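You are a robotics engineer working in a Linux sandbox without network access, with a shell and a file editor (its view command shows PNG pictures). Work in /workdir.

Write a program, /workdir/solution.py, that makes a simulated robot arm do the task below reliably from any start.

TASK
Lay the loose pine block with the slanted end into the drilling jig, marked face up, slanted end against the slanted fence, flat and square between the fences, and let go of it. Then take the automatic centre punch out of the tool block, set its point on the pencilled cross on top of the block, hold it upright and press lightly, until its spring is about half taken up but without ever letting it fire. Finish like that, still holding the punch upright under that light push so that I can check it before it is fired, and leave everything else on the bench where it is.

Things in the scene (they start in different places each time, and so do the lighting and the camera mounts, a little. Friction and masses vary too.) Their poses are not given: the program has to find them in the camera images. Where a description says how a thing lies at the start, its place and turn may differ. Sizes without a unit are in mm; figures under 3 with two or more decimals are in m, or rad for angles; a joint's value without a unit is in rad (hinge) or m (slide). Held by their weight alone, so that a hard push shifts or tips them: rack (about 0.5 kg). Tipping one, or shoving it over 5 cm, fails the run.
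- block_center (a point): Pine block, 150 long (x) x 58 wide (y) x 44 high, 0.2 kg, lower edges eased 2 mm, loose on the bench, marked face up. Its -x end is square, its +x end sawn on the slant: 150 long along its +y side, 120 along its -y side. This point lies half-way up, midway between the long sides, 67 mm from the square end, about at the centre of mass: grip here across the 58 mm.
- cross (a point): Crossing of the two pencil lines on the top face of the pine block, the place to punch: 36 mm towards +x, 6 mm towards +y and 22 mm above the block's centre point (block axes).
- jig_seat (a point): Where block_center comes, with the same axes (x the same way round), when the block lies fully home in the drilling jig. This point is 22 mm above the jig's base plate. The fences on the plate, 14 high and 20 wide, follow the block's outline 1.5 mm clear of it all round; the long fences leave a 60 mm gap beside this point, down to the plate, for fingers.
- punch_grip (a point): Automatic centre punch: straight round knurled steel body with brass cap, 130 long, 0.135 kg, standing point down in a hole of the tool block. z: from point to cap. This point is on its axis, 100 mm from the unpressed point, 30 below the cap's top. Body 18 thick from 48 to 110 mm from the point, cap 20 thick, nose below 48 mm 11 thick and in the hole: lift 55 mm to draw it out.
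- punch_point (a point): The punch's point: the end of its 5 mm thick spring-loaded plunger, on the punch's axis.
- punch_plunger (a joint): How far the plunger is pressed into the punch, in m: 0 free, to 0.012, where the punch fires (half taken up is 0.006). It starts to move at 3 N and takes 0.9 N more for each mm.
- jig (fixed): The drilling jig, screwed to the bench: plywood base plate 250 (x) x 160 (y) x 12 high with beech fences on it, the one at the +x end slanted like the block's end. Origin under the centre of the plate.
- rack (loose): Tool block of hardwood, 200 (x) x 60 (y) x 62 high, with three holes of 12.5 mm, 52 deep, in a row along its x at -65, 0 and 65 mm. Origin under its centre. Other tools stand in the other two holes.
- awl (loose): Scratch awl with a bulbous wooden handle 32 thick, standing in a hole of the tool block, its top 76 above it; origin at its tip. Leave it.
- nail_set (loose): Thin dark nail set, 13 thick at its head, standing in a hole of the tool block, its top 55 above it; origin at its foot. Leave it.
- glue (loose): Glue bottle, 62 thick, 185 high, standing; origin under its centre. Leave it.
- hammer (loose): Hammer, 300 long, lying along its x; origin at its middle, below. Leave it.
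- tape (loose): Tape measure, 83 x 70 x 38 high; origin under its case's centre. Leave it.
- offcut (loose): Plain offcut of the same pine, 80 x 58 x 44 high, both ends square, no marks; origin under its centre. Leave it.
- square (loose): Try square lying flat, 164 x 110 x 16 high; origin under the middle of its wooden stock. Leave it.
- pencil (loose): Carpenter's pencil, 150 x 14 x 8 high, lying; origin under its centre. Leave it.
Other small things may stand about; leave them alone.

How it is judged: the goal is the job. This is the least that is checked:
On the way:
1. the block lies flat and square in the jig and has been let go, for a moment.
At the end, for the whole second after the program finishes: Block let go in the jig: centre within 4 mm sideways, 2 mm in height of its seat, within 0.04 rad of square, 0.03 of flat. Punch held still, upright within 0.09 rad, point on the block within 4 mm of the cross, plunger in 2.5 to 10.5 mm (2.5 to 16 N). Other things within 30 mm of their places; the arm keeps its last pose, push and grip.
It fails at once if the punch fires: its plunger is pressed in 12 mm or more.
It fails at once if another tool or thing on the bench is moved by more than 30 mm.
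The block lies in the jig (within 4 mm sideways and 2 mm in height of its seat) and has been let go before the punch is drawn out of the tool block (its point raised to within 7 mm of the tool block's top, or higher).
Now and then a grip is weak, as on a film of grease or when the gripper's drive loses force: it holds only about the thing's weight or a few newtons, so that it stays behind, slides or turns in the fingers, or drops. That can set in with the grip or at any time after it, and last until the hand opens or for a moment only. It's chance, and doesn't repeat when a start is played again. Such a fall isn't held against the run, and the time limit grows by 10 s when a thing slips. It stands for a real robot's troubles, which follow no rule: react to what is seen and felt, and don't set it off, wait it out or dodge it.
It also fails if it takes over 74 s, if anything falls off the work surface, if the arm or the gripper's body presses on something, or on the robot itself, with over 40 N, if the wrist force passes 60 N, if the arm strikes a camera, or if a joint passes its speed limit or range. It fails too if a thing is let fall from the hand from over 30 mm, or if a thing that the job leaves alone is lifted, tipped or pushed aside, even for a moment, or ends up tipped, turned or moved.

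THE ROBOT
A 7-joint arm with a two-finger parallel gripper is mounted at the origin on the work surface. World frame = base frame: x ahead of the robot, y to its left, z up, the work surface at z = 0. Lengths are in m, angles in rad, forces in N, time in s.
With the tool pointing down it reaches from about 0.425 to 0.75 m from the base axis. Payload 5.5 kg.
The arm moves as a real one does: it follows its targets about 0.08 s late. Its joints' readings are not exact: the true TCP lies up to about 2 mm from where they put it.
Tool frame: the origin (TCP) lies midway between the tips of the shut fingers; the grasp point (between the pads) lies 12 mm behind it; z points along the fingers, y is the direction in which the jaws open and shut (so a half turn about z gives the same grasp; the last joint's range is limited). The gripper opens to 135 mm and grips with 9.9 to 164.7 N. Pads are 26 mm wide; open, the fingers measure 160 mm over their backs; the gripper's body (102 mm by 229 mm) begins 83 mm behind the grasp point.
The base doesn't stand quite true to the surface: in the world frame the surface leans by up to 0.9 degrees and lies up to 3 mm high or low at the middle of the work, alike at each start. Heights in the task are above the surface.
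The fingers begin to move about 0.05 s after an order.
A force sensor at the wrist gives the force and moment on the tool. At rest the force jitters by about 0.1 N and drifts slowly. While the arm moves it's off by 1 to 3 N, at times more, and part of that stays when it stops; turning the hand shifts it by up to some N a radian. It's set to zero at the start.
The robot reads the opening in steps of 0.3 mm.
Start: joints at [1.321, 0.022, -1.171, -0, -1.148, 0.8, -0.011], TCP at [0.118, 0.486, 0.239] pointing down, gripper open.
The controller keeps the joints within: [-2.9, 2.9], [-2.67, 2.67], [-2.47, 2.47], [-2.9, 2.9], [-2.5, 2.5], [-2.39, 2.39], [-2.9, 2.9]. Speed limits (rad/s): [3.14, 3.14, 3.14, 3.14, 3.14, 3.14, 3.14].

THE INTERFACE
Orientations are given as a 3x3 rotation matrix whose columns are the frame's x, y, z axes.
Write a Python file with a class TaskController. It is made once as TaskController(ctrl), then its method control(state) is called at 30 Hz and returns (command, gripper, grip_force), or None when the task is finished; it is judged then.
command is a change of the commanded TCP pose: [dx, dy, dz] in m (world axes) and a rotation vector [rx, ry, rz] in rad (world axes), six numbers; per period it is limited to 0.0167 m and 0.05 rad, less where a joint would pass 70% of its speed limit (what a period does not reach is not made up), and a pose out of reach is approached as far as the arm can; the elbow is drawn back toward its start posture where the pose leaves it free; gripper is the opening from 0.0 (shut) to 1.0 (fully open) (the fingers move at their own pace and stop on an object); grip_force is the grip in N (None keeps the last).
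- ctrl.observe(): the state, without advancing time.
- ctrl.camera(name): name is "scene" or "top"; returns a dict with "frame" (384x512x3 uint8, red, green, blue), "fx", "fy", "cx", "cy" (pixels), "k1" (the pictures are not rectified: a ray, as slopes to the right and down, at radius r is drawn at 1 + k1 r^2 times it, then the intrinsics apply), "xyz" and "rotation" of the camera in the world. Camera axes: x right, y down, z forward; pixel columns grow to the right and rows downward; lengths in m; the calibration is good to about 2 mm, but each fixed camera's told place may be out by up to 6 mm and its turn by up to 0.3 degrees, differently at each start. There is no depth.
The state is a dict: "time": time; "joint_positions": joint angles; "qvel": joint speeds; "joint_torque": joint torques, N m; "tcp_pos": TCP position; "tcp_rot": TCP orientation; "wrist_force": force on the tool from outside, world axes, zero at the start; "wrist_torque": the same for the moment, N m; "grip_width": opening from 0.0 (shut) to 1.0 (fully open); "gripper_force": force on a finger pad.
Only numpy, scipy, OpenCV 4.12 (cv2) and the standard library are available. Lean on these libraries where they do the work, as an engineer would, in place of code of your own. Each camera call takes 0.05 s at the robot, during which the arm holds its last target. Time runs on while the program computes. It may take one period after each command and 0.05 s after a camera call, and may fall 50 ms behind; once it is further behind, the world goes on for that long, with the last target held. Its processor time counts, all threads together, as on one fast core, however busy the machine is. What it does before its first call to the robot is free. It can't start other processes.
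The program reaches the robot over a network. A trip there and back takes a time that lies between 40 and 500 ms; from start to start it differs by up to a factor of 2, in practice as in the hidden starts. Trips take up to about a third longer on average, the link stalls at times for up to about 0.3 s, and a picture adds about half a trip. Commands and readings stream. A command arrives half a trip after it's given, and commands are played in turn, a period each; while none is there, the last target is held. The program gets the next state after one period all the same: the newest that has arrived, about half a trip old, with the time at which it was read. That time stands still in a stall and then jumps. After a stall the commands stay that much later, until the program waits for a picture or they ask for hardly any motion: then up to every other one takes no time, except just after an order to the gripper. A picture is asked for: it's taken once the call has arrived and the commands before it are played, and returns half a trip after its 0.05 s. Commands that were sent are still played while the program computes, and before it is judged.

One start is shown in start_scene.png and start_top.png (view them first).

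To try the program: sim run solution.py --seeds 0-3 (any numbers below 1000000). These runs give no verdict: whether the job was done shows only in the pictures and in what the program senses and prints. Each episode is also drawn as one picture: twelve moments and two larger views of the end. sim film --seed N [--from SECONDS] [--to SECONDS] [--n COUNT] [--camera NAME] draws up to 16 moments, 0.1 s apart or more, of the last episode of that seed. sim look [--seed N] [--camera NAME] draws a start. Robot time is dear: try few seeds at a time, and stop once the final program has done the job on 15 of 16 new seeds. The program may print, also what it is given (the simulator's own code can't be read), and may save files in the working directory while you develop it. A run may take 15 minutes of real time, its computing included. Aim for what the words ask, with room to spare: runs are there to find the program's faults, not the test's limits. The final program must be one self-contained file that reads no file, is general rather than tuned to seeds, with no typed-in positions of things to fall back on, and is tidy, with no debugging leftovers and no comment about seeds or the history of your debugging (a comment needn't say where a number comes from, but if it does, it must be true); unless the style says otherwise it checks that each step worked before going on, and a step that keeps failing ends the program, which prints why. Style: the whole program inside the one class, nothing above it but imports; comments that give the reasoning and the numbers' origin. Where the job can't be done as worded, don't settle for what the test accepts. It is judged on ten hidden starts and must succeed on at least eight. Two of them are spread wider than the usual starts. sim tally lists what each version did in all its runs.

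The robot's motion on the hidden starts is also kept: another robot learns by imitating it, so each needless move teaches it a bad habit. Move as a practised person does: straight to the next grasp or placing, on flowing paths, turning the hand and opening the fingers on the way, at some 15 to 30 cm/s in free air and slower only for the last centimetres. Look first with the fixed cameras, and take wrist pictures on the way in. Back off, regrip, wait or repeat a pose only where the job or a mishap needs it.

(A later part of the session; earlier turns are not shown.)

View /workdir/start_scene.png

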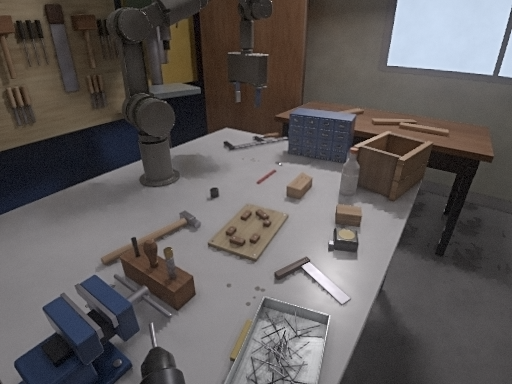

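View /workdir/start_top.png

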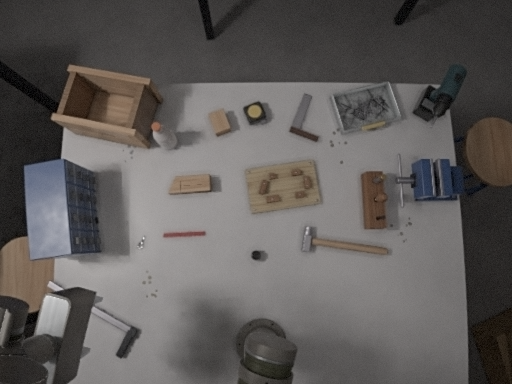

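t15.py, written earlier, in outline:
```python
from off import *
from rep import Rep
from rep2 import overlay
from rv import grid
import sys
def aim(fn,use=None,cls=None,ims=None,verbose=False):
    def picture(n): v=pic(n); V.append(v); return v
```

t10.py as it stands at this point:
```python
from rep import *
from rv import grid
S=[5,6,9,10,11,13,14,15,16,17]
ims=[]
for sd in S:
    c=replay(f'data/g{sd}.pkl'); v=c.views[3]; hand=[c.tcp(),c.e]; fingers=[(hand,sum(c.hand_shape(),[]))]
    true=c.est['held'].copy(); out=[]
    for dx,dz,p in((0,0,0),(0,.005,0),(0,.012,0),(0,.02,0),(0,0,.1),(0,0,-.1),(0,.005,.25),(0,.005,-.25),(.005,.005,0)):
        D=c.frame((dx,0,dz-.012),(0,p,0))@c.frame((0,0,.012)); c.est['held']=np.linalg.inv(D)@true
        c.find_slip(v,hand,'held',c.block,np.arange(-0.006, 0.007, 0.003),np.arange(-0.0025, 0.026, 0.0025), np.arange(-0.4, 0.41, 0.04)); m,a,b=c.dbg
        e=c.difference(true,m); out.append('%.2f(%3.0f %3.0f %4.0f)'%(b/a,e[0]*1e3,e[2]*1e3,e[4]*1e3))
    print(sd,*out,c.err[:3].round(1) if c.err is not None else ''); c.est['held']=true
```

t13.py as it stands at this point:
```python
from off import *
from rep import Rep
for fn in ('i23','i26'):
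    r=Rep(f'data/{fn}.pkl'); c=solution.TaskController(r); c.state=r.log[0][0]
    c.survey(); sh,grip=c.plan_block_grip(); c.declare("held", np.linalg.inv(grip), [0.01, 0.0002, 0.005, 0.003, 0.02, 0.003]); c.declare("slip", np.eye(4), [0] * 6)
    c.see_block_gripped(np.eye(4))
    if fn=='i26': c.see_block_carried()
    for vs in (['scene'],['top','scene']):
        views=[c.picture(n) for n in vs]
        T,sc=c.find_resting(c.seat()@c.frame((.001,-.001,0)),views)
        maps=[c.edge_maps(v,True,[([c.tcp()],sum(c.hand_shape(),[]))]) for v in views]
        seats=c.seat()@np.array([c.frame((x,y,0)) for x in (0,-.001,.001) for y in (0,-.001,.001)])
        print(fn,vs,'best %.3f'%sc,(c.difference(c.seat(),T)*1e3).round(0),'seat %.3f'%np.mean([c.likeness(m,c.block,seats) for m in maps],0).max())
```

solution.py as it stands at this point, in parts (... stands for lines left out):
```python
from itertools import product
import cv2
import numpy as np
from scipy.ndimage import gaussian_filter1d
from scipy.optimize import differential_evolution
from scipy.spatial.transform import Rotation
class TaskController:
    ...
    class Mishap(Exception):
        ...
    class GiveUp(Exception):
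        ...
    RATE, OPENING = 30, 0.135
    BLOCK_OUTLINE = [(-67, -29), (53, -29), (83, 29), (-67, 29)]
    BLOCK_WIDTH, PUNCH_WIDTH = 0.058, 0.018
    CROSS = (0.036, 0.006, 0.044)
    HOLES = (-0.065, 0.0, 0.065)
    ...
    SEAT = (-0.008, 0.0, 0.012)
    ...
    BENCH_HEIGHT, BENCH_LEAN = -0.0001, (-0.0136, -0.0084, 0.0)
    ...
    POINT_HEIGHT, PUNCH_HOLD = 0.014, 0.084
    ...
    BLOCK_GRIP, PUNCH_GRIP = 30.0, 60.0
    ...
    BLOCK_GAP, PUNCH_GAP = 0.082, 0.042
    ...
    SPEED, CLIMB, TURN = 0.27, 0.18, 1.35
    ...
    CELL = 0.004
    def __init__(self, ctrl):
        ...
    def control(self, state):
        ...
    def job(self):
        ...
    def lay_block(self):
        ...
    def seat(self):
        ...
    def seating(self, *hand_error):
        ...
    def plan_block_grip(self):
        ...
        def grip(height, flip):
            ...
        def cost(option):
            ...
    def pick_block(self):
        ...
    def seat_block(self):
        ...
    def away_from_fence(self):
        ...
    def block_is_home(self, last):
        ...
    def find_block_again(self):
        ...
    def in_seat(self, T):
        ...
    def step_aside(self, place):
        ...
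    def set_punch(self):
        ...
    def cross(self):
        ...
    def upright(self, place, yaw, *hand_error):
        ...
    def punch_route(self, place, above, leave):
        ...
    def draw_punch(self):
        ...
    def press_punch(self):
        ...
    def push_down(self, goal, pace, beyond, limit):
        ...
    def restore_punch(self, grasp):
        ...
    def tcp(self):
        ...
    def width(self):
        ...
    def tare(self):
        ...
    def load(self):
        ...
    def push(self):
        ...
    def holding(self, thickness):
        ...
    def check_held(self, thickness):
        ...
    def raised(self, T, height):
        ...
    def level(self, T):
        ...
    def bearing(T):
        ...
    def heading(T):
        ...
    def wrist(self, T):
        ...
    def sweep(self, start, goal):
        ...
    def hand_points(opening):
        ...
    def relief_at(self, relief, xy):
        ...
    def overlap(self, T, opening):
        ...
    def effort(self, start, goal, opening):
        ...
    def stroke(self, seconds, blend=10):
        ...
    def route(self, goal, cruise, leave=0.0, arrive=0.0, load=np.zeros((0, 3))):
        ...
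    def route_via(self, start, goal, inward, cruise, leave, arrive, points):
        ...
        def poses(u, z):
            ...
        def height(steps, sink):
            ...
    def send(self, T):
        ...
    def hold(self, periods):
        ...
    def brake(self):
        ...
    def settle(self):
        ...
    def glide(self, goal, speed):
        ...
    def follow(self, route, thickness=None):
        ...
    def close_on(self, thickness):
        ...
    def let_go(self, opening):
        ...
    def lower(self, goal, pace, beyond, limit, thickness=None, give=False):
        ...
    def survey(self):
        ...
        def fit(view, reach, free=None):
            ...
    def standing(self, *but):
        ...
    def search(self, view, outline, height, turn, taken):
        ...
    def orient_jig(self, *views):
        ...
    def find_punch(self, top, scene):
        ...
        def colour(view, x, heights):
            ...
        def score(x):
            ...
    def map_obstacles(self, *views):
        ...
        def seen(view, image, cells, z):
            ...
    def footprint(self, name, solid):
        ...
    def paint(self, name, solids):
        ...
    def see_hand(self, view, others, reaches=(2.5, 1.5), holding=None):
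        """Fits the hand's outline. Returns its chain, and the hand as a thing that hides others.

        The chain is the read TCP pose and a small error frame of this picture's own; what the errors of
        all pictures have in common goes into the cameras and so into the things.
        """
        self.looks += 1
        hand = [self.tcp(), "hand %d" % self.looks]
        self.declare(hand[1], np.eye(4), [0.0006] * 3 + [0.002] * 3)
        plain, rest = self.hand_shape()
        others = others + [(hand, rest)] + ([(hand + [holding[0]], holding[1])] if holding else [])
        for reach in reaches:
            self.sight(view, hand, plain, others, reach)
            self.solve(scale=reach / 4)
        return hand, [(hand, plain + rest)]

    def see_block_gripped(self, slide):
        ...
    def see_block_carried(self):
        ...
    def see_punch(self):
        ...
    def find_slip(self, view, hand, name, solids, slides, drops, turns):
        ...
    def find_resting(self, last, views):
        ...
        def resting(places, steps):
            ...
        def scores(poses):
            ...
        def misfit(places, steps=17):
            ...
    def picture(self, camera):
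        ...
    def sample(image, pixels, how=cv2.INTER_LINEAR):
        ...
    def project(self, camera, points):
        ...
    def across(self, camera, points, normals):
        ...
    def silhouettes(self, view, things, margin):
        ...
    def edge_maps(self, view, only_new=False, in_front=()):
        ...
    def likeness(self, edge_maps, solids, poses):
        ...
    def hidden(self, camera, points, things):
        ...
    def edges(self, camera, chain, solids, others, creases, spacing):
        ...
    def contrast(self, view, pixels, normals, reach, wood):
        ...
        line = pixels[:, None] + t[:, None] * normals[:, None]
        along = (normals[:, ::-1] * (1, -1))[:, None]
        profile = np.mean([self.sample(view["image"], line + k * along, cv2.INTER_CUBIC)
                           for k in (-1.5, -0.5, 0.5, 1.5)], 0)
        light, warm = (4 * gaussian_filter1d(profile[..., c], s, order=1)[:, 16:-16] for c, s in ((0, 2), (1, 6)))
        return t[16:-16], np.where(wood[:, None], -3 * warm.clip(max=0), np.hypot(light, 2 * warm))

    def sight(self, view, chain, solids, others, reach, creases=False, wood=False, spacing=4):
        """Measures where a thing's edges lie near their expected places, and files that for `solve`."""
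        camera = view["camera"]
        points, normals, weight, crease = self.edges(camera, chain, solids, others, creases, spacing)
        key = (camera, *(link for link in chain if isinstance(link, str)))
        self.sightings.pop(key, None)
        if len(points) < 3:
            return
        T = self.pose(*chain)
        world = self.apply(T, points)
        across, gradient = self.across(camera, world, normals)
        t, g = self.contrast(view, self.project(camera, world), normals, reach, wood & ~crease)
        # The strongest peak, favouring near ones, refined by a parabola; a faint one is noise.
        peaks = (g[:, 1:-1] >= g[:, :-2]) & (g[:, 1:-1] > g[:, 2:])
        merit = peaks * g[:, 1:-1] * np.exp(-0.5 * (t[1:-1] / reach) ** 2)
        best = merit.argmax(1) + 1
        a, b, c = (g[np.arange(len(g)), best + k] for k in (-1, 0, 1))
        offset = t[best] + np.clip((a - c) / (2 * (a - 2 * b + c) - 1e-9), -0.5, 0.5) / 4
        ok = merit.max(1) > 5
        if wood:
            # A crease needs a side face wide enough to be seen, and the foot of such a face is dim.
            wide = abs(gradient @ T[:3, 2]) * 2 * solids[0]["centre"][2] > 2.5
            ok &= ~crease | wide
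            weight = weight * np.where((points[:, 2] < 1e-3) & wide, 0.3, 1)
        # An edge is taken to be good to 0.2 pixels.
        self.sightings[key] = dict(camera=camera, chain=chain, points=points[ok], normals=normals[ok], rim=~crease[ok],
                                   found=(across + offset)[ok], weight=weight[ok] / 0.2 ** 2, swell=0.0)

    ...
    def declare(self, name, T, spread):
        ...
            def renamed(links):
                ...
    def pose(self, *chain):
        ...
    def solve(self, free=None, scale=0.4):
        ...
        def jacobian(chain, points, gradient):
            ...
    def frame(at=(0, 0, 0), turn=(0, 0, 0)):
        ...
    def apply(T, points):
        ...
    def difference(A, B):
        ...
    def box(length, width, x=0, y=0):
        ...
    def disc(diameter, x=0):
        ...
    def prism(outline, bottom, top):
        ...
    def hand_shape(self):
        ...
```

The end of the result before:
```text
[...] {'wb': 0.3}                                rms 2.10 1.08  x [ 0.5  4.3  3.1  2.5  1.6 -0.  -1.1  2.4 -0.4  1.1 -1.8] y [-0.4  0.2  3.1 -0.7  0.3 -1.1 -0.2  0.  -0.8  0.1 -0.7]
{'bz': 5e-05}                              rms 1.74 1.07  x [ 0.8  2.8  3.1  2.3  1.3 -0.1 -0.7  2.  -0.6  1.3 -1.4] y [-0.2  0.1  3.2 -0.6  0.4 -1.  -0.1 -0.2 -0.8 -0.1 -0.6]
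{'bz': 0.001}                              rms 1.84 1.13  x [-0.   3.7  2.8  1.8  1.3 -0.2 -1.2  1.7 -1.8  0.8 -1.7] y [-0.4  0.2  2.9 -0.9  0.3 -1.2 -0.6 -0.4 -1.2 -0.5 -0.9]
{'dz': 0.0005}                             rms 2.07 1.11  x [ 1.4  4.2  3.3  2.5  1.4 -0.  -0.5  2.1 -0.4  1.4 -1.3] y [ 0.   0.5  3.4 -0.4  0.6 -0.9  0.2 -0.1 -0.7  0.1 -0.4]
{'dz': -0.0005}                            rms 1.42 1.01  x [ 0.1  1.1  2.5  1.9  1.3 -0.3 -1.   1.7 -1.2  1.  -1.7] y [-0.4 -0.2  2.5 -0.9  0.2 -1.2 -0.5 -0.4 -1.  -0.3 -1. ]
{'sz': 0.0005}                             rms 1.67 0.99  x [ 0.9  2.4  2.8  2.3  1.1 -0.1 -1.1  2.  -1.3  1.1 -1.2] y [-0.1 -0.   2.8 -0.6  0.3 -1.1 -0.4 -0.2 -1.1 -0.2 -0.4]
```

```bash
cd /workdir && OMP_NUM_THREADS=1 OPENBLAS_NUM_THREADS=1 python3 t16.py "[dict(w=4),dict(w=8),dict(w=16),dict(w=4,ct=.004),dict(w=4,wb=2),dict(w=4,wb=4),dict(w=4,dz=-.0005),dict(w=4,dz=-.001),dict(w=4,wb=2,dz=-.0005),dict(w=4,wb=2,dz=-.0005,ct=.004),dict(w=8,wb=3,dz=-.0005),dict(w=4,ht=.0003),dict(w=4,ht=.0003,dz=-.0005),dict(w=4,sz=.0005),dict(w=4,h1=3),dict(w=4,wb=2,dz=-.0005,sz=.001)]"
```

```text
{'w': 4}                                   rms 1.26 0.87  x [ 1.   1.   2.3  2.   1.3 -0.3 -0.4  1.2 -0.4  1.1 -1.2] y [-0.4  0.1  2.1 -0.8  0.3 -1.4  0.3 -0.7 -0.5 -0.  -0.5]
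{'w': 8}                                   rms 1.06 0.84  x [ 0.9  0.9  1.8  1.6  1.2 -0.5 -0.6  0.8 -0.4  1.  -1.1] y [-0.4  0.3  1.4 -0.9  0.3 -1.6  0.1 -1.2 -0.5 -0.1 -0.5]
{'w': 16}                                  rms 0.81 1.06  x [ 0.6  0.5  1.8 -0.5  0.9 -0.6 -0.7 -0.  -0.3  0.8 -0.8] y [-0.5  0.5  1.  -2.1  0.2 -1.8 -0.1 -1.6 -0.5 -0.1 -0.4]
{'w': 4, 'ct': 0.004}                      rms 1.39 1.02  x [ 1.3  0.6  2.7  2.   1.5 -0.6 -0.3  1.8 -0.2  1.1 -0.7] y [-0.4 -0.1  2.7 -0.8  0.3 -1.3  0.5 -0.7 -0.5 -0.1 -0.6]
{'w': 4, 'wb': 2}                          rms 1.21 0.87  x [ 1.1  1.1  2.2  1.8  1.2 -0.4 -0.2  1.1 -0.7  1.2 -1.1] y [-0.3  0.1  2.2 -0.8  0.4 -1.3  0.2 -0.7 -0.5 -0.2 -0.5]
{'w': 4, 'wb': 4}                          rms 1.17 0.88  x [ 0.8  1.1  2.1  1.7  1.1 -0.5  0.1  1.1 -1.1  1.2 -0.9] y [-0.3  0.2  2.3 -0.8  0.5 -1.2  0.3 -0.7 -0.5 -0.2 -0.4]
{'w': 4, 'dz': -0.0005}                    rms 1.14 0.92  x [ 0.1  0.6  2.   1.6  1.3 -0.4 -0.9  1.1 -0.8  0.9 -1.4] y [-0.6 -0.2  1.8 -1.   0.2 -1.6 -0.3 -0.8 -0.7 -0.3 -0.9]
{'w': 4, 'dz': -0.001}                     rms 1.13 1.03  x [-0.5  0.   1.8  1.3  1.1 -0.7 -1.1  0.9 -1.2  0.8 -1.7] y [-0.8 -0.4  1.5 -1.3 -0.1 -1.8 -0.5 -0.9 -0.9 -0.5 -1.2]
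{'w': 4, 'wb': 2, 'dz': -0.0005}           rms 1.11 0.91  x [ 0.2  0.7  2.1  1.5  1.1 -0.6 -0.4  1.  -1.1  1.  -1.3] y [-0.5 -0.1  1.9 -1.   0.3 -1.5 -0.1 -0.8 -0.7 -0.4 -0.8]
{'w': 4, 'wb': 2, 'dz': -0.0005, 'ct': 0.004} rms 1.06 0.88  x [ 0.6  0.3  1.9  1.5  1.2 -0.8 -0.3  1.  -1.   1.1 -0.9] y [-0.5 -0.3  1.7 -1.   0.2 -1.5 -0.  -1.  -0.7 -0.4 -0.8]
{'w': 8, 'wb': 3, 'dz': -0.0005}           rms 1.01 0.96  x [ 0.2  0.9  2.   1.1  0.8 -0.8 -0.6  0.2 -1.2  0.9 -1.2] y [-0.5  0.1  1.4 -1.2  0.3 -1.8 -0.3 -1.5 -0.6 -0.5 -0.7]
{'w': 4, 'ht': 0.0003}                     rms 1.35 0.92  x [ 0.4  0.7  2.5  2.3  1.4 -0.3 -0.3  1.4 -0.1  1.3 -1.4] y [-0.4 -0.1  2.7 -0.7  0.2 -0.9  0.2 -0.5 -0.4  0.1 -0.5]
{'w': 4, 'ht': 0.0003, 'dz': -0.0005}      rms 1.28 0.92  x [-0.1  0.3  2.3  2.   1.3 -0.4 -0.7  1.3 -0.7  1.2 -1.7] y [-0.7 -0.3  2.3 -0.9  0.  -1.1 -0.2 -0.6 -0.6 -0.2 -0.9]
{'w': 4, 'sz': 0.0005}                     rms 1.23 0.82  x [ 1.   0.1  2.1  2.1  1.  -0.2 -0.8  1.3 -0.9  1.1 -1.1] y [-0.3 -0.2  1.9 -0.7  0.2 -1.4  0.1 -0.6 -0.7 -0.  -0.4]
{'w': 4, 'h1': 3}                          rms 1.23 0.88  x [ 0.5  1.1  2.4  2.   1.3 -0.4 -0.4  1.2 -0.1  1.4 -0.4] y [-0.3  0.2  2.3 -0.7  0.4 -1.3  0.4 -0.7 -0.5  0.1  0.2]
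{'w': 4, 'wb': 2, 'dz': -0.0005, 'sz': 0.001} rms 1.13 0.89  x [ 0.3  0.4  2.   1.5  1.  -0.5 -0.7  1.1 -1.3  1.  -1.3] y [-0.5 -0.2  1.8 -1.   0.2 -1.5 -0.3 -0.8 -0.8 -0.3 -0.7]
```

```bash
cd /workdir && cp solution.py v5.py && python3 - <<'E'
s=open('solution.py').read()
def rep(a,b):
    global s
    assert s.count(a)==1,a
    s=s.replace(a,b)
rep('''wood=False, spacing=4):
        """Measures where a thing's edges lie near their expected places, and files that for `solve`."""
''','''wood=False, spacing=4, error=0.2):
        """Measures where a thing's edges lie near their expected places, and files that for `solve`.

        `reach` (how far to look), `spacing` (of the samples) and `error` (how far to trust one) are in pixels.
        """
''')
rep('''        # An edge is taken to be good to 0.2 pixels.
''','')
rep("weight=weight[ok] / 0.2 ** 2","weight=weight[ok] / error ** 2")
rep('''        for reach in reaches:
            self.sight(view, hand, plain, others, reach)
''','''        # Its long, crisp edges are trusted more than those of the wood; this weight gave the best
        # agreement with seats found by feeling for the fences.
        for reach in reaches:
            self.sight(view, hand, plain, others, reach, error=0.08)
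''')
s=s.replace("this weight gave the best\n        # agreement with seats found by feeling for the fences.","with this weight, seats aimed at\n        # by sight agree with seats found by feeling for the fences to about 1 mm.")
open('solution.py','w').write(s)
E
cat > t17.py <<'E'
from t15 import *
import v5,io,contextlib
E=np.array([aim(f'data/g{sd}.pkl').err for sd in (103,107,29,5,9,10,11,13,14,15,17)]); print(np.sqrt((E[:,:2]**2).mean(0)),abs(E[:,:2]).max(0))
D=[]
for sd in range(30):
    c=start(sd); d=v5.TaskController(Fake(load(sd))); d.state=d.ctrl.observe(); d.survey()
    D.append([np.linalg.norm(c.difference(c.pose('bench',n),d.pose('bench',n))[:3])*1e3 for n in ('jig','rack','block')]+[c.hole!=d.hole])
print(np.max(D,0),np.mean(D,0))
for fn,sh,np_ in (('h8',.05,2),('h12',.05,2),('h4',-.02,2),('h17',0,2),('i24',0,1)):
  for M in (v5,solution):
    r=Rep(f'data/{fn}.pkl'); c=M.TaskController(r); c.state=r.log[0][0]; c.survey(); B=c.pose('bench','block')
    grip=c.frame((0,0,.016),(0,0,0 if r.pics[2][2]['tcp_rot'][:,0]@B[:3,0]>0 else np.pi))@c.down
    c.declare("held", np.linalg.inv(grip), [0.01, 0.0002, 0.005, 0.003, 0.02, 0.003]); c.declare("slip", np.eye(4), [0] * 6)
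    c.see_block_gripped(c.frame((0,sh,0))); e=c.see_block_carried(); c.state=[l[0] for l in r.log if l[0]['time']>r.pics[3][2]['time'] and l[2]>0][0]
    last=c.pose(c.tcp(),e,'held','slip'); o=[(c.difference(c.seat(),last)*1e3)[:2].round(1)]
    with contextlib.redirect_stdout(io.StringIO()): c.block_is_home(last)
    c.declare("punch", c.frame((0, 0, c.PUNCH_HOLD)) @ c.down, [0.003, 0, 0, 0, 0.02, 0])
    for k in range(np_): e=c.see_punch(); o.append((c.difference(c.cross(),c.pose(c.tcp(),e,'punch'))*1e3)[:3].round(1))
    print(fn,M.__name__[:2],*o)
E
python3 t17.py; awk 'length>120{print FILENAME": "FNR": "length}' solution.py
```

```text
[1.1822 0.8689] [2.0971 1.8186]
[6.8664 7.5637 7.348  0.    ] [2.451  2.5627 2.4269 0.    ]
h8 v5 [ 0.1 -0. ] [ 2.3  0.3 20.1] [ 1.2 -0.7 -4.6]
h8 so [-1.1 -0.5] [ 3.2  0.7 20.4] [ 2.1 -0.7 -3.9]
h12 v5 [ 0.  -0.2] [-0.2  0.1 21. ] [ 0.9 -1.1 -6.5]
h12 so [-2.7 -2.2] [-0.5  0.1 20.9] [ 0.4 -1.2 -6.6]
h4 v5 [0.6 0. ] [-0.   2.  19.8] [-1.5  0.4 -6.5]
h4 so [ 0.4 -0.1] [ 0.3  2.5 20.1] [-1.4  0.7 -6.1]
h17 v5 [-0.1  0. ] [-2.4  3.1 19.9] [ 2.  -1.  -5.8]
h17 so [0.1 0.2] [-2.3  3.  20.2] [ 2.  -1.  -5.6]
i24 v5 [ 0.1 -0.5] [ 0.3  2.5 18.8]
i24 so [ 0.8 -1.3] [-2.6  2.5 16.9]
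```

```bash
cd /workdir && cat > t18.py <<'E'
from t15 import *
import v5,multiprocessing as mp,io,contextlib,os
LOGS=[('g%d'%s,0,None) for s in (103,107,29,5,9,10,11,13,14,15,17)]+[('h8',.05,0),('h12',.05,0),('h4',-.02,0),('h17',0,0),('i24',0,0),('i26',0,0),('i20',0,0)]
def make(w1=1,w=1,wb=1,ct=.003,dz=0,sz=.002):
    class C(v5.TaskController):
        def declare(s,n,T,sp):
            if n in('top','scene'): sp=[ct]*3+[.003]*3
            if n=='slip' and sp[2]==.002: sp=[.0005,0,sz,0,5*sz,0]
            super().declare(n,T,sp)
        def sight(s,view,chain,*a,**k):
            super().sight(view,chain,*a,**k); key=(view['camera'],*(l for l in chain if isinstance(l,str)))
            if key in s.sightings:
                if key[-1].startswith('hand'): s.sightings[key]['weight']*=w1 if key[-1]=='hand 1' else w
                if 'held' in key: s.sightings[key]['weight']*=wb
        def hand_shape(s):
            a,b=super().hand_shape()
            if dz:
                p=a[0]; p=dict(p,starts=p['starts']+[0,0,dz],ends=p['ends']+[0,0,dz],offsets=p['offsets']+p['normals'][:,2]*dz); a=[p]+a[1:]
            return a,b
    return C
def one(fn,sh,cls,ims=None):
    r=Rep(f'data/{fn}.pkl'); use=[2,4] if fn in('g107','i20') else [2,3]; r.pics=[r.pics[i] for i in [0,1]+use]
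    c=cls(r); c.state=r.log[0][0]; V=[]; pic=c.picture
    def picture(n): v=pic(n); V.append(v); return v
    c.picture=picture
    c.survey(); B=c.pose('bench','block'); S0=c.seat()
    grip=c.frame((0,0,.016),(0,0,0 if r.pics[2][2]['tcp_rot'][:,0]@B[:3,0]>0 else np.pi))@c.down
    c.declare("held", np.linalg.inv(grip), [0.01, 0.0002, 0.005, 0.003, 0.02, 0.003]); c.declare("slip", np.eye(4), [0] * 6)
    def ov():
        if ims is not None: ims.append(overlay(c,V[-1],[k for k in c.sightings if 'hand %d'%c.looks in k],c.tcp()[:3,3]+[0,0,.1],66,5))
    ov(); c.see_block_gripped(c.frame((0,sh,0))); ov(); e=c.see_block_carried(); ov()
    if 'truth' in r.est: T=r.est['truth']
    else: c.state=[l[0] for l in r.log if l[0]['time']>r.pics[3][2]['time'] and l[2]>0][0]; T=c.tcp()
    last=c.pose(T,e,'held','slip')
    return np.r_[c.difference(c.seat(),last)[:2],c.difference(S0,last)[:2]]*1e3
def ev(kw):
    with contextlib.redirect_stdout(io.StringIO()): E=np.array([one(f,sh,make(**kw)) for f,sh,_ in LOGS])
    n=np.hypot(E[:,0],E[:,1])
    return '%-46s truth %.2f weak %.2f first %.1f  %s'%(kw,np.sqrt((n[:11]**2).mean()),np.sqrt((n[11:]**2).mean()),np.sqrt((E[:,2:]**2).sum(1).mean()),n.round(1))
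if __name__=='__main__':
    with mp.Pool(4) as p: print(*p.map(ev,eval(sys.argv[1])),sep='\n')
    ims=[]; one('h12',.05,make(6,6),ims); one('g29',0,make(1,1),ims); grid(ims,3)
E
OMP_NUM_THREADS=1 OPENBLAS_NUM_THREADS=1 python3 t18.py "[{},dict(w1=6,w=6),dict(w1=3,w=3),dict(w1=2,w=2),dict(w=2),dict(w=4),dict(w=8),dict(w1=.3,w=4),dict(w1=4),dict(w1=2,w=2,wb=2),dict(w1=3,w=3,wb=3),dict(w=4,wb=3),dict(w1=2,w=2,wb=2,dz=-.0005),dict(w1=2,w=2,ct=.004),dict(w1=2,w=2,wb=2,sz=.001),dict(dz=-.0005)]"
```

View /tmp/a.png

```text
{}                                             truth 2.10 weak 0.38 first 3.8  [0.7 3.3 4.4 2.3 1.4 1.1 0.8 1.9 1.2 1.2 1.6 0.1 0.2 0.6 0.1 0.5 0.4 0.5]
{'w1': 6, 'w': 6}                              truth 1.47 weak 1.55 first 3.9  [1.  1.  2.8 2.  1.3 1.6 0.9 1.5 0.6 1.1 1.2 1.  3.5 0.4 0.2 1.5 0.7 0.8]
{'w1': 3, 'w': 3}                              truth 1.56 weak 0.94 first 3.9  [0.7 0.9 3.3 2.2 1.4 1.3 0.7 1.5 0.7 1.1 1.3 0.4 1.5 0.7 0.2 1.5 0.6 0.7]
{'w1': 2, 'w': 2}                              truth 1.69 weak 0.54 first 3.8  [1.1 1.1 3.6 2.2 1.4 1.2 0.6 1.7 0.9 1.2 1.4 0.2 0.5 0.7 0.1 0.8 0.5 0.6]
{'w': 2}                                       truth 1.84 weak 0.57 first 3.7  [0.7 1.2 4.4 2.2 1.4 1.1 0.7 1.8 0.9 1.2 1.4 0.1 0.8 0.6 0.3 0.6 0.5 0.7]
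{'w': 4}                                       truth 1.54 weak 1.35 first 3.7  [1.  1.  3.4 2.1 1.3 1.3 0.7 1.3 0.7 1.2 0.9 0.6 3.1 0.4 0.6 0.8 0.6 1. ]
{'w': 8}                                       truth 1.35 weak 2.50 first 3.7  [0.9 0.7 2.9 1.8 1.2 1.5 0.8 1.1 0.5 1.  0.5 1.3 6.1 0.4 1.4 1.1 0.6 1.3]
{'w1': 0.3, 'w': 4}                            truth 1.56 weak 1.65 first 3.8  [1.  1.  3.4 2.1 1.4 1.4 0.7 1.3 0.6 1.3 0.7 0.5 3.6 0.4 1.6 0.8 0.7 1.3]
{'w1': 4}                                      truth 2.01 weak 1.35 first 3.8  [0.6 3.2 4.  2.3 1.5 1.3 0.6 1.8 1.1 1.2 1.5 0.1 0.3 0.7 0.  3.4 0.4 0.5]
{'w1': 2, 'w': 2, 'wb': 2}                     truth 1.79 weak 0.53 first 3.9  [1.2 1.1 4.2 2.1 1.3 1.1 0.3 1.6 1.2 1.3 1.3 0.3 0.4 0.8 0.1 0.6 0.6 0.6]
{'w1': 3, 'w': 3, 'wb': 3}                     truth 1.55 weak 0.73 first 4.0  [1.  1.  3.4 1.9 1.2 1.2 0.2 1.4 1.1 1.2 1.1 0.5 0.8 1.  0.2 0.8 0.9 0.6]
{'w': 4, 'wb': 3}                              truth 1.48 weak 1.08 first 3.6  [1.  1.1 3.3 1.9 1.2 1.2 0.3 1.3 1.  1.2 0.6 0.4 2.1 0.8 0.8 0.9 1.  0.9]
{'w1': 2, 'w': 2, 'wb': 2, 'dz': -0.0005}      truth 1.56 weak 0.47 first 3.6  [0.6 0.8 3.1 1.9 1.2 1.3 0.7 1.5 1.6 1.1 1.7 0.1 0.5 0.6 0.2 0.6 0.5 0.4]
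{'w1': 2, 'w': 2, 'ct': 0.004}                 truth 1.63 weak 0.76 first 3.9  [1.  0.9 3.4 2.3 1.6 1.2 0.5 1.8 0.8 1.3 1.2 0.1 0.5 0.8 0.5 1.2 0.8 0.8]
{'w1': 2, 'w': 2, 'wb': 2, 'sz': 0.001}        truth 1.75 weak 0.52 first 3.9  [1.2 0.7 4.  2.1 1.2 1.2 0.5 1.7 1.5 1.2 1.2 0.3 0.2 0.8 0.3 0.5 0.6 0.7]
{'dz': -0.0005}                                truth 1.74 weak 0.43 first 3.7  [0.5 1.1 3.5 2.1 1.3 1.3 1.1 1.8 1.6 1.  1.9 0.4 0.4 0.5 0.4 0.6 0.4 0.3]
```

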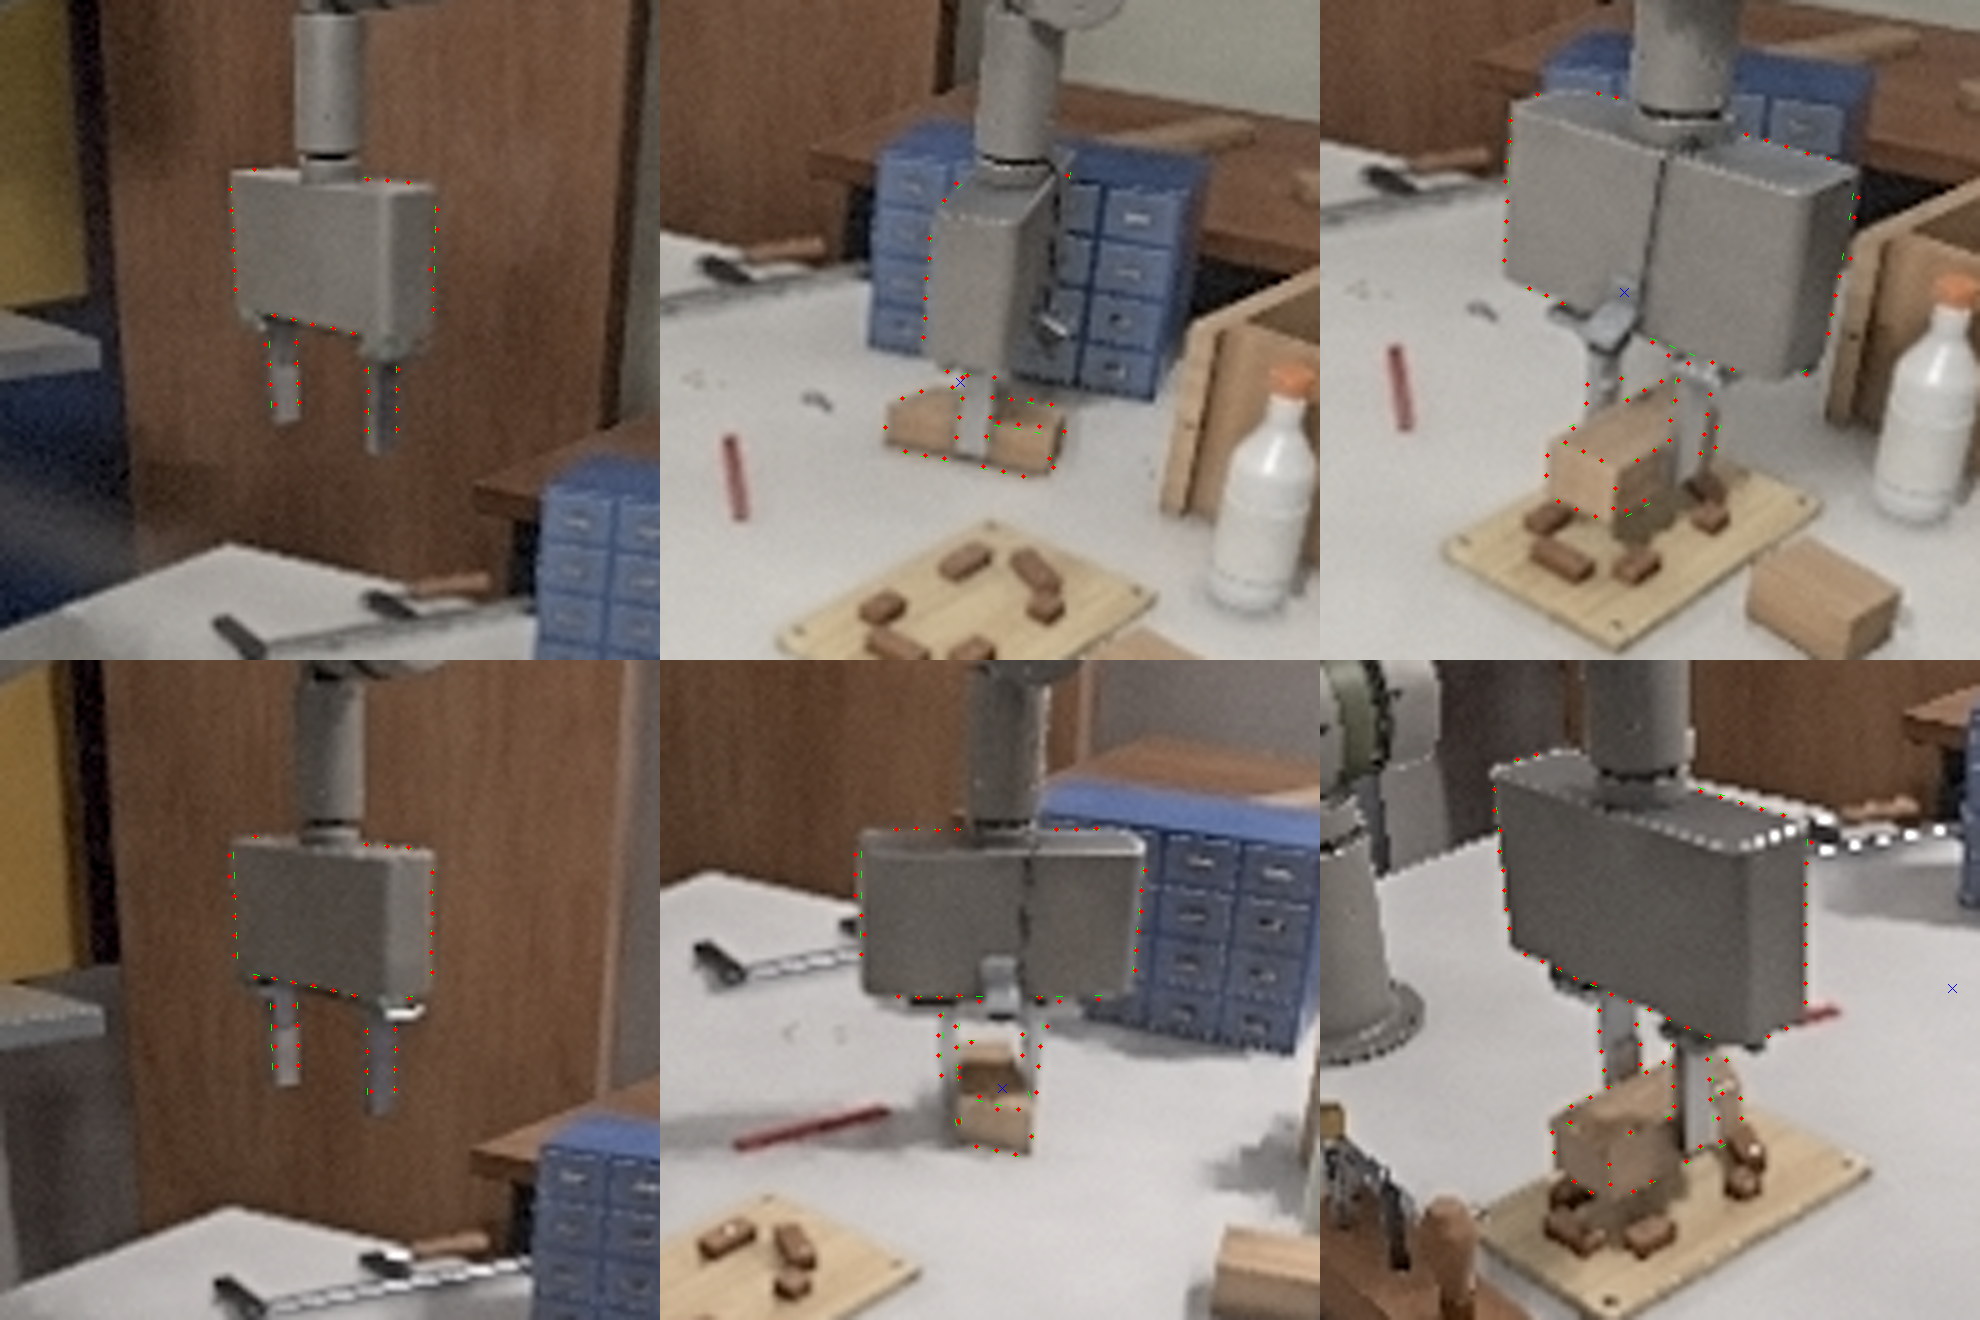

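```bash
cd /workdir && cp v5.py solution.py && python3 - <<'E'
s=open('solution.py').read()
def rep(a,b):
    global s
    assert s.count(a)==1,a
    s=s.replace(a,b)
rep('''        """Measures where a thing's edges lie near their expected places, and files that for `solve`."""
''','''        """Measures where a thing's edges lie, within `reach` pixels of their expected places, for `solve`."""
''')
rep('''        # An edge is taken to be good to 0.2 pixels.
''','''        # An edge is taken to be good to 0.14 pixels, or to 0.2 where the blurred colour is relied on.
        weight = weight / (0.2 if wood else 0.14) ** 2
''')
rep("weight=weight[ok] / 0.2 ** 2","weight=weight[ok]")
s=s.replace("-233.5","-234").replace("-111.5","-112")
open('solution.py','w').write(s)
E
sed -i 's/in (v5,solution)/in (solution,)/' t17.py; python3 t17.py; awk 'length>120{print FILENAME": "FNR": "length}' solution.py; sed -n 395,640p solution.py
```

```text
[1.2509 0.9315] [2.2035 2.2032]
[5.2795 5.9786 4.4102 0.    ] [0.962  1.0409 0.9216 0.    ]
h8 so [-0.  0.] [ 2.2  0.1 19.9] [ 1.2 -0.7 -4.4]
h12 so [-0.3 -0.4] [ 0.   0.1 20.9] [ 1.  -1.  -6.6]
h4 so [ 0.6 -0.1] [-0.2  2.2 19.4] [-1.6  0.5 -6.8]
h17 so [-0.2 -0.2] [-2.4  3.  19.7] [ 2.2 -1.  -5.7]
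i24 so [-0.2 -0.6] [-0.4  3.4 18.1]
        return held

    def check_held(self, thickness):
        if not self.holding(thickness):
            raise self.Mishap("it is not between the fingers")

    # ------------------------------------------------------------------------------------------ planning

    def raised(self, T, height):
        return self.frame(height * self.est["bench"][:3, 2]) @ T

    def level(self, T):
        return self.apply(np.linalg.inv(self.est["bench"]), T[:3, 3])[2]

    @staticmethod
    def bearing(T):
        return np.arctan2(T[1, 3], T[0, 3])

    @staticmethod
    def heading(T):
        return np.arctan2(T[1, 1], T[0, 1]) + np.pi / 2

    def wrist(self, T):
        """The last joint's angle for a hand that points down."""
        return (self.bearing(T) - self.heading(T)) % (2 * np.pi) - np.pi

    def sweep(self, start, goal):
        """The hand's turn about the vertical, the way round that keeps the last joint in its range."""
        return self.bearing(goal) - self.bearing(start) - self.wrist(goal) + self.wrist(start)

    @staticmethod
    def hand_points(opening):
        """Points on the underside of the solids of hand_shape: fingertips, carriages, body, housing."""
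        half = opening / 2
        return np.array([*product((-0.013, 0.013), np.outer((-1, 1), (half, half + 0.013)).flat, [0]),
                         *product((-0.028, 0, 0.028), np.outer((-1, 1), (half + 0.02, half + 0.042)).flat, [-0.095]),
                         *product(np.linspace(-0.034, 0.034, 5), np.linspace(-0.114, 0.114, 13), [-0.112]),
                         *product((-0.05, -0.068), (-0.013, 0.013), [-0.095])])

    def relief_at(self, relief, xy):
        cells = np.round((xy - self.grid[0, 0]) / self.CELL).astype(int)
        return relief[cells[..., 0].clip(0, len(relief) - 1), cells[..., 1].clip(0, relief.shape[1] - 1)]

    def overlap(self, T, opening):
        """How much the hand at T reaches into the keep-out map; each point counts up to 10 mm."""
        points = self.apply(np.linalg.inv(self.est["bench"]) @ T, self.hand_points(opening))
        return (self.relief_at(self.keep_out, points[:, :2]) + 0.004 - points[:, 2]).clip(0, 0.01).sum()

    def effort(self, start, goal, opening):
        """A pose's cost in radians of turning. Obstacles and the last joint's end (2.9) outweigh any turn."""
        return (abs(self.sweep(start, goal)) + 400 * self.overlap(goal, opening)
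                + 300 * max(0, abs(self.wrist(goal)) - 2.7))

    def stroke(self, seconds, blend=10):
        """Progress from 0 to 1, a value a period: steady speed with soft ramps of `blend` periods."""
        speed = np.convolve(np.ones(max(1, int(np.ceil(seconds * self.RATE)))), np.hanning(blend + 2)[1:-1])
        return np.cumsum(speed) / speed.sum()

    def route(self, goal, cruise, leave=0.0, arrive=0.0, load=np.zeros((0, 3))):
        """TCP poses, one a period, from the present target to the goal.

        The TCP travels at least `cruise` high; it rises straight for `leave` and comes down straight for
        `arrive`. `load` are points of what it carries. A bow towards the base is taken where that
        saves climbing over something.
        """
        back = np.linalg.inv(self.est["bench"])
        points = np.vstack([self.hand_points(self.opening or self.width()), load])
        routes = [self.route_via(back @ self.target, back @ goal, inward, cruise, leave, arrive, points)
                  for inward in (0, 0.04, 0.08)]
        best = np.argmin([len(route) + 100 * route[:, 2, 3].max() + 2 * k for k, route in enumerate(routes)])
        return self.est["bench"] @ routes[best]

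    def route_via(self, start, goal, inward, cruise, leave, arrive, points):
        """Three strokes, up, across and down, overlapped in time as far as the obstacles allow."""
        (a, z0), (b, z1) = ((T[:2, 3], T[2, 3]) for T in (start, goal))
        # Pointing down, the tool cannot come closer to the base than 0.425 m: long moves bow around it.
        middle, reach = (a + b) / 2, np.hypot(*(a + b) / 2)
        bow = middle * (max(reach - inward, min(0.44, np.hypot(*a), np.hypot(*b))) / reach - 1)
        yaw = self.sweep(start, goal)
        tilt = self.difference(np.eye(4), self.frame(turn=(0, 0, -yaw)) @ goal @ np.linalg.inv(start))[3:]

        def poses(u, z):
            T = np.tile(np.eye(4), (len(u), 1, 1))
            turn = Rotation.from_rotvec(np.outer(u, (0, 0, yaw))) * Rotation.from_rotvec(np.outer(u, tilt))
            T[:, :3, :3] = turn.as_matrix() @ start[:3, :3]
            T[:, :2, 3], T[:, 2, 3] = a + np.outer(u, b - a) + np.outer(4 * u * (1 - u), bow), z
            return T

        # The floor is the least TCP height along the way: 10 mm over obstacles, and a funnel at each end.
        length = np.hypot(np.hypot(*(b - a)), 2.3 * np.hypot(*bow))
        u = self.stroke(max(length / self.SPEED, np.hypot(yaw, np.linalg.norm(tilt)) / self.TURN), 12)
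        gone, left = np.array([u, 1 - u]) * (length + 0.1 * abs(yaw))
        swept = self.apply(poses(u, 0), points)
        floor = np.maximum((self.relief_at(self.keep_out, swept[..., :2]) - swept[..., 2]).max(1) + 0.01,
                           np.minimum(cruise, np.minimum(z0 + leave + 0.8 * gone, z1 + arrive + 0.8 * left)))
        floor[np.minimum(gone, left) < 0.001] = -1
        peak = max(z0, z1, floor.max())
        up = np.r_[z0, z0 + (peak - z0) * self.stroke((peak - z0) / self.CLIMB)]
        down = np.r_[0, (peak - z1) * self.stroke((peak - z1) / self.CLIMB)]

        def height(steps, sink):
            return up.take(steps + 1, mode="clip") - down.take(steps + 1 - sink, mode="clip")

        # The earliest periods at which the strokes across and down can begin and stay above the floor.
        steps = np.arange(len(u))
        wait = next(k for k in range(len(up)) if (up.take(steps + 1 + k, mode="clip") > floor - 1e-6).all())
        sink = next(k for k in range(max(0, wait + len(u) - len(down)), wait + len(u) + 1)
                    if (height(steps + wait, k) > floor - 1e-6).all())
        steps = np.arange(max(len(up) - 1, wait + len(u), sink + len(down) - 1))
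        return poses(np.r_[0, u].take(steps + 1 - wait, mode="clip"), height(steps, sink))

    # -------------------------------------------------------------------------------------------- motion

    def send(self, T):
        """The command that takes the commanded pose to T."""
        turn = Rotation.from_matrix(T[:3, :3] @ self.target[:3, :3].T).as_rotvec()
        self.step, self.target = np.r_[T[:3, 3] - self.target[:3, 3], turn], T
        return self.step

    def hold(self, periods):
        for _ in range(periods):
            yield self.send(self.target)

    def brake(self):
        step = self.step
        for share in (0.75, 0.5, 0.3, 0.15, 0.05):
            T = self.frame(turn=share * step[3:]) @ self.target
            T[:3, 3] = self.target[:3, 3] + share * step[:3]
            yield self.send(T)

    def settle(self):
        """Lets the arm catch up with its target, so that a picture and the readings show the same pose."""
        for _ in range(15):
            if np.linalg.norm(self.tcp()[:3, 3] - self.target[:3, 3]) < 0.004:
                break
            yield self.send(self.target)

    def glide(self, goal, speed):
        """A short straight move."""
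        start, move = self.target, self.difference(self.target, goal)
        for s in self.stroke(max(np.linalg.norm(move[:3]) / speed, np.linalg.norm(move[3:]) / 0.8), 6):
            yield self.send(start @ self.frame(s * move[:3], s * move[3:]))

    def follow(self, route, thickness=None):
        """Plays a route, watching the grip on a thing of the given thickness.

        Losing the thing is a mishap. If the finger force sags while the thing is still over the place
        it came from, the hand stops and False is returned. Later on, it is safer to carry on.
        """
        firm_at = self.state["time"]
        for T in route:
            if thickness:
                if self.state["gripper_force"] > 0.6 * self.grip:
                    firm_at = self.state["time"]
                in_place = np.linalg.norm(self.difference(route[0], T)[:2]) < 0.004
                lifting = in_place and self.level(T) > self.level(self.target)
                if not self.holding(thickness) or lifting and self.state["time"] > firm_at + 0.08:
                    yield from self.brake()
                    self.check_held(thickness)
                    return False
            yield self.send(T)
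        return True

    def close_on(self, thickness):
        """Shuts the fingers on a thing. The wrist sensor is zeroed just before the pads meet it."""
        self.opening = 0.0
        self.tare()
        for _ in range(45):
            yield self.send(self.target)
            self.firm_pose, spare = self.tcp(), self.width() - thickness
            if spare > 0.008:
                self.tare()
            elif spare < -0.003 or spare < 0.003 and self.state["gripper_force"] > 3:
                break
        if abs(spare) > 0.003:
            raise self.Mishap("the fingers do not close on it")

    def let_go(self, opening):
        """Waits only until the pads are seen to come away; they open fully as the hand moves on."""
        enough, self.opening = min(self.width() + 0.002, opening - 0.002), opening
        for _ in range(45):
            if self.width() > enough:
                return
            yield self.send(self.target)
        raise self.GiveUp("the fingers do not open")

    def lower(self, goal, pace, beyond, limit, thickness=None, give=False):
        """Goes straight down until the push reaches `limit`, at most to `beyond` below the goal.

        `pace` lists heights above the goal and the speeds there. With `give` the hand yields to sideways
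        forces, and 3 N will do once it is down at the goal. Returns whether it stopped on the force, and
        how far it went while meeting resistance.
        """
        up = self.est["bench"][:3, 2]
        height = self.level(self.target) - self.level(goal)
        start = self.difference(self.raised(goal, height), self.target)
        speed, trim, shift, resisted, above = 0.0, np.zeros(3), np.zeros(3), 0.0, height
        for period in range(10 * self.RATE):
            if thickness:
                self.check_held(thickness)
            off, load, push = self.tcp()[:3, 3] - goal[:3, 3] - shift, self.load(), self.push()
            was, above = above, off @ up
            # The sensor is trusted only at a slow pace, where its zero is also kept up to date.
            if speed < 0.03:
                if push > (3 if give and above < 0.003 else limit):
                    return True, resisted
                if push > 2.5:
                    resisted += was - above
                if np.linalg.norm(load[:3]) < 1.2:
                    self.rest += 0.1 * load
                # Sideways force beyond the sensor's error and friction comes from a guiding edge.
                sideways = load[:3] - push * up
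                excess = np.linalg.norm(sideways) - 1.5 - 0.3 * abs(push)
                if give and excess > 0:
                    shift = (shift + min(1e-4 * excess, 3e-4) * sideways / np.linalg.norm(sideways)).clip(-0.004, 0.004)
            if above < -beyond + 0.001:
                break
            # The arm was measured at about 15 N/mm in contact, and its readings trail the commands by about
            # 0.2 s. The target never leads them by much more than that, so a stalled link cannot run it deep.
            speed = min(speed + 0.02, np.interp(height, *pace) * (0.5 if give and push > 3 else 1))
            height = min(height, max(height - speed / self.RATE, above - 0.0018 - 0.2 * speed))
            # The aim is blended in over six periods; after that, a trim takes out what joint friction leaves.
            if period > 6:
                trim += 0.3 * (np.clip(-0.7 * (off - above * up), -0.0015, 0.0015) - trim)
            left = max(0, 1 - (period + 1) / 6) * start
            yield self.send(self.frame(trim + shift) @ self.raised(goal, height) @ self.frame(left[:3], left[3:]))
        return False, resisted

    # --------------------------------------------------------------------------------- the first look

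    def survey(self):
        """Finds the jig, the tool block, the block, the punch and the obstacles before the arm moves."""
        self.target = self.tcp()
        self.declare("bench", self.frame((0, 0, self.BENCH_HEIGHT), self.BENCH_LEAN), [0, 0, 0.0003, 0.0005, 0.0005, 0])
        top, scene = self.picture("top"), self.picture("scene")
        # Largest first, as a smaller outline also fits on part of a larger thing. True fits score 0.8 or more.
        for name, outline, height, turn, taken in (
                ("jig", self.box(250, 160), 0.012, np.pi, ()),
                ("rack", self.box(200, 60), 0.062, np.pi, [("jig", 0.1)]),
                ("block", self.BLOCK_OUTLINE, 0.044, 2 * np.pi, [("jig", 0.1), ("rack", 0.06)])):
            score, T = self.search(top, outline, height, turn, taken)
            if score < 0.62:
                raise self.GiveUp("cannot find the %s" % name)
            self.declare(name, T, [0.02, 0.02, 0, 0, 0, 0.2])

        def fit(view, reach, free=None):
```

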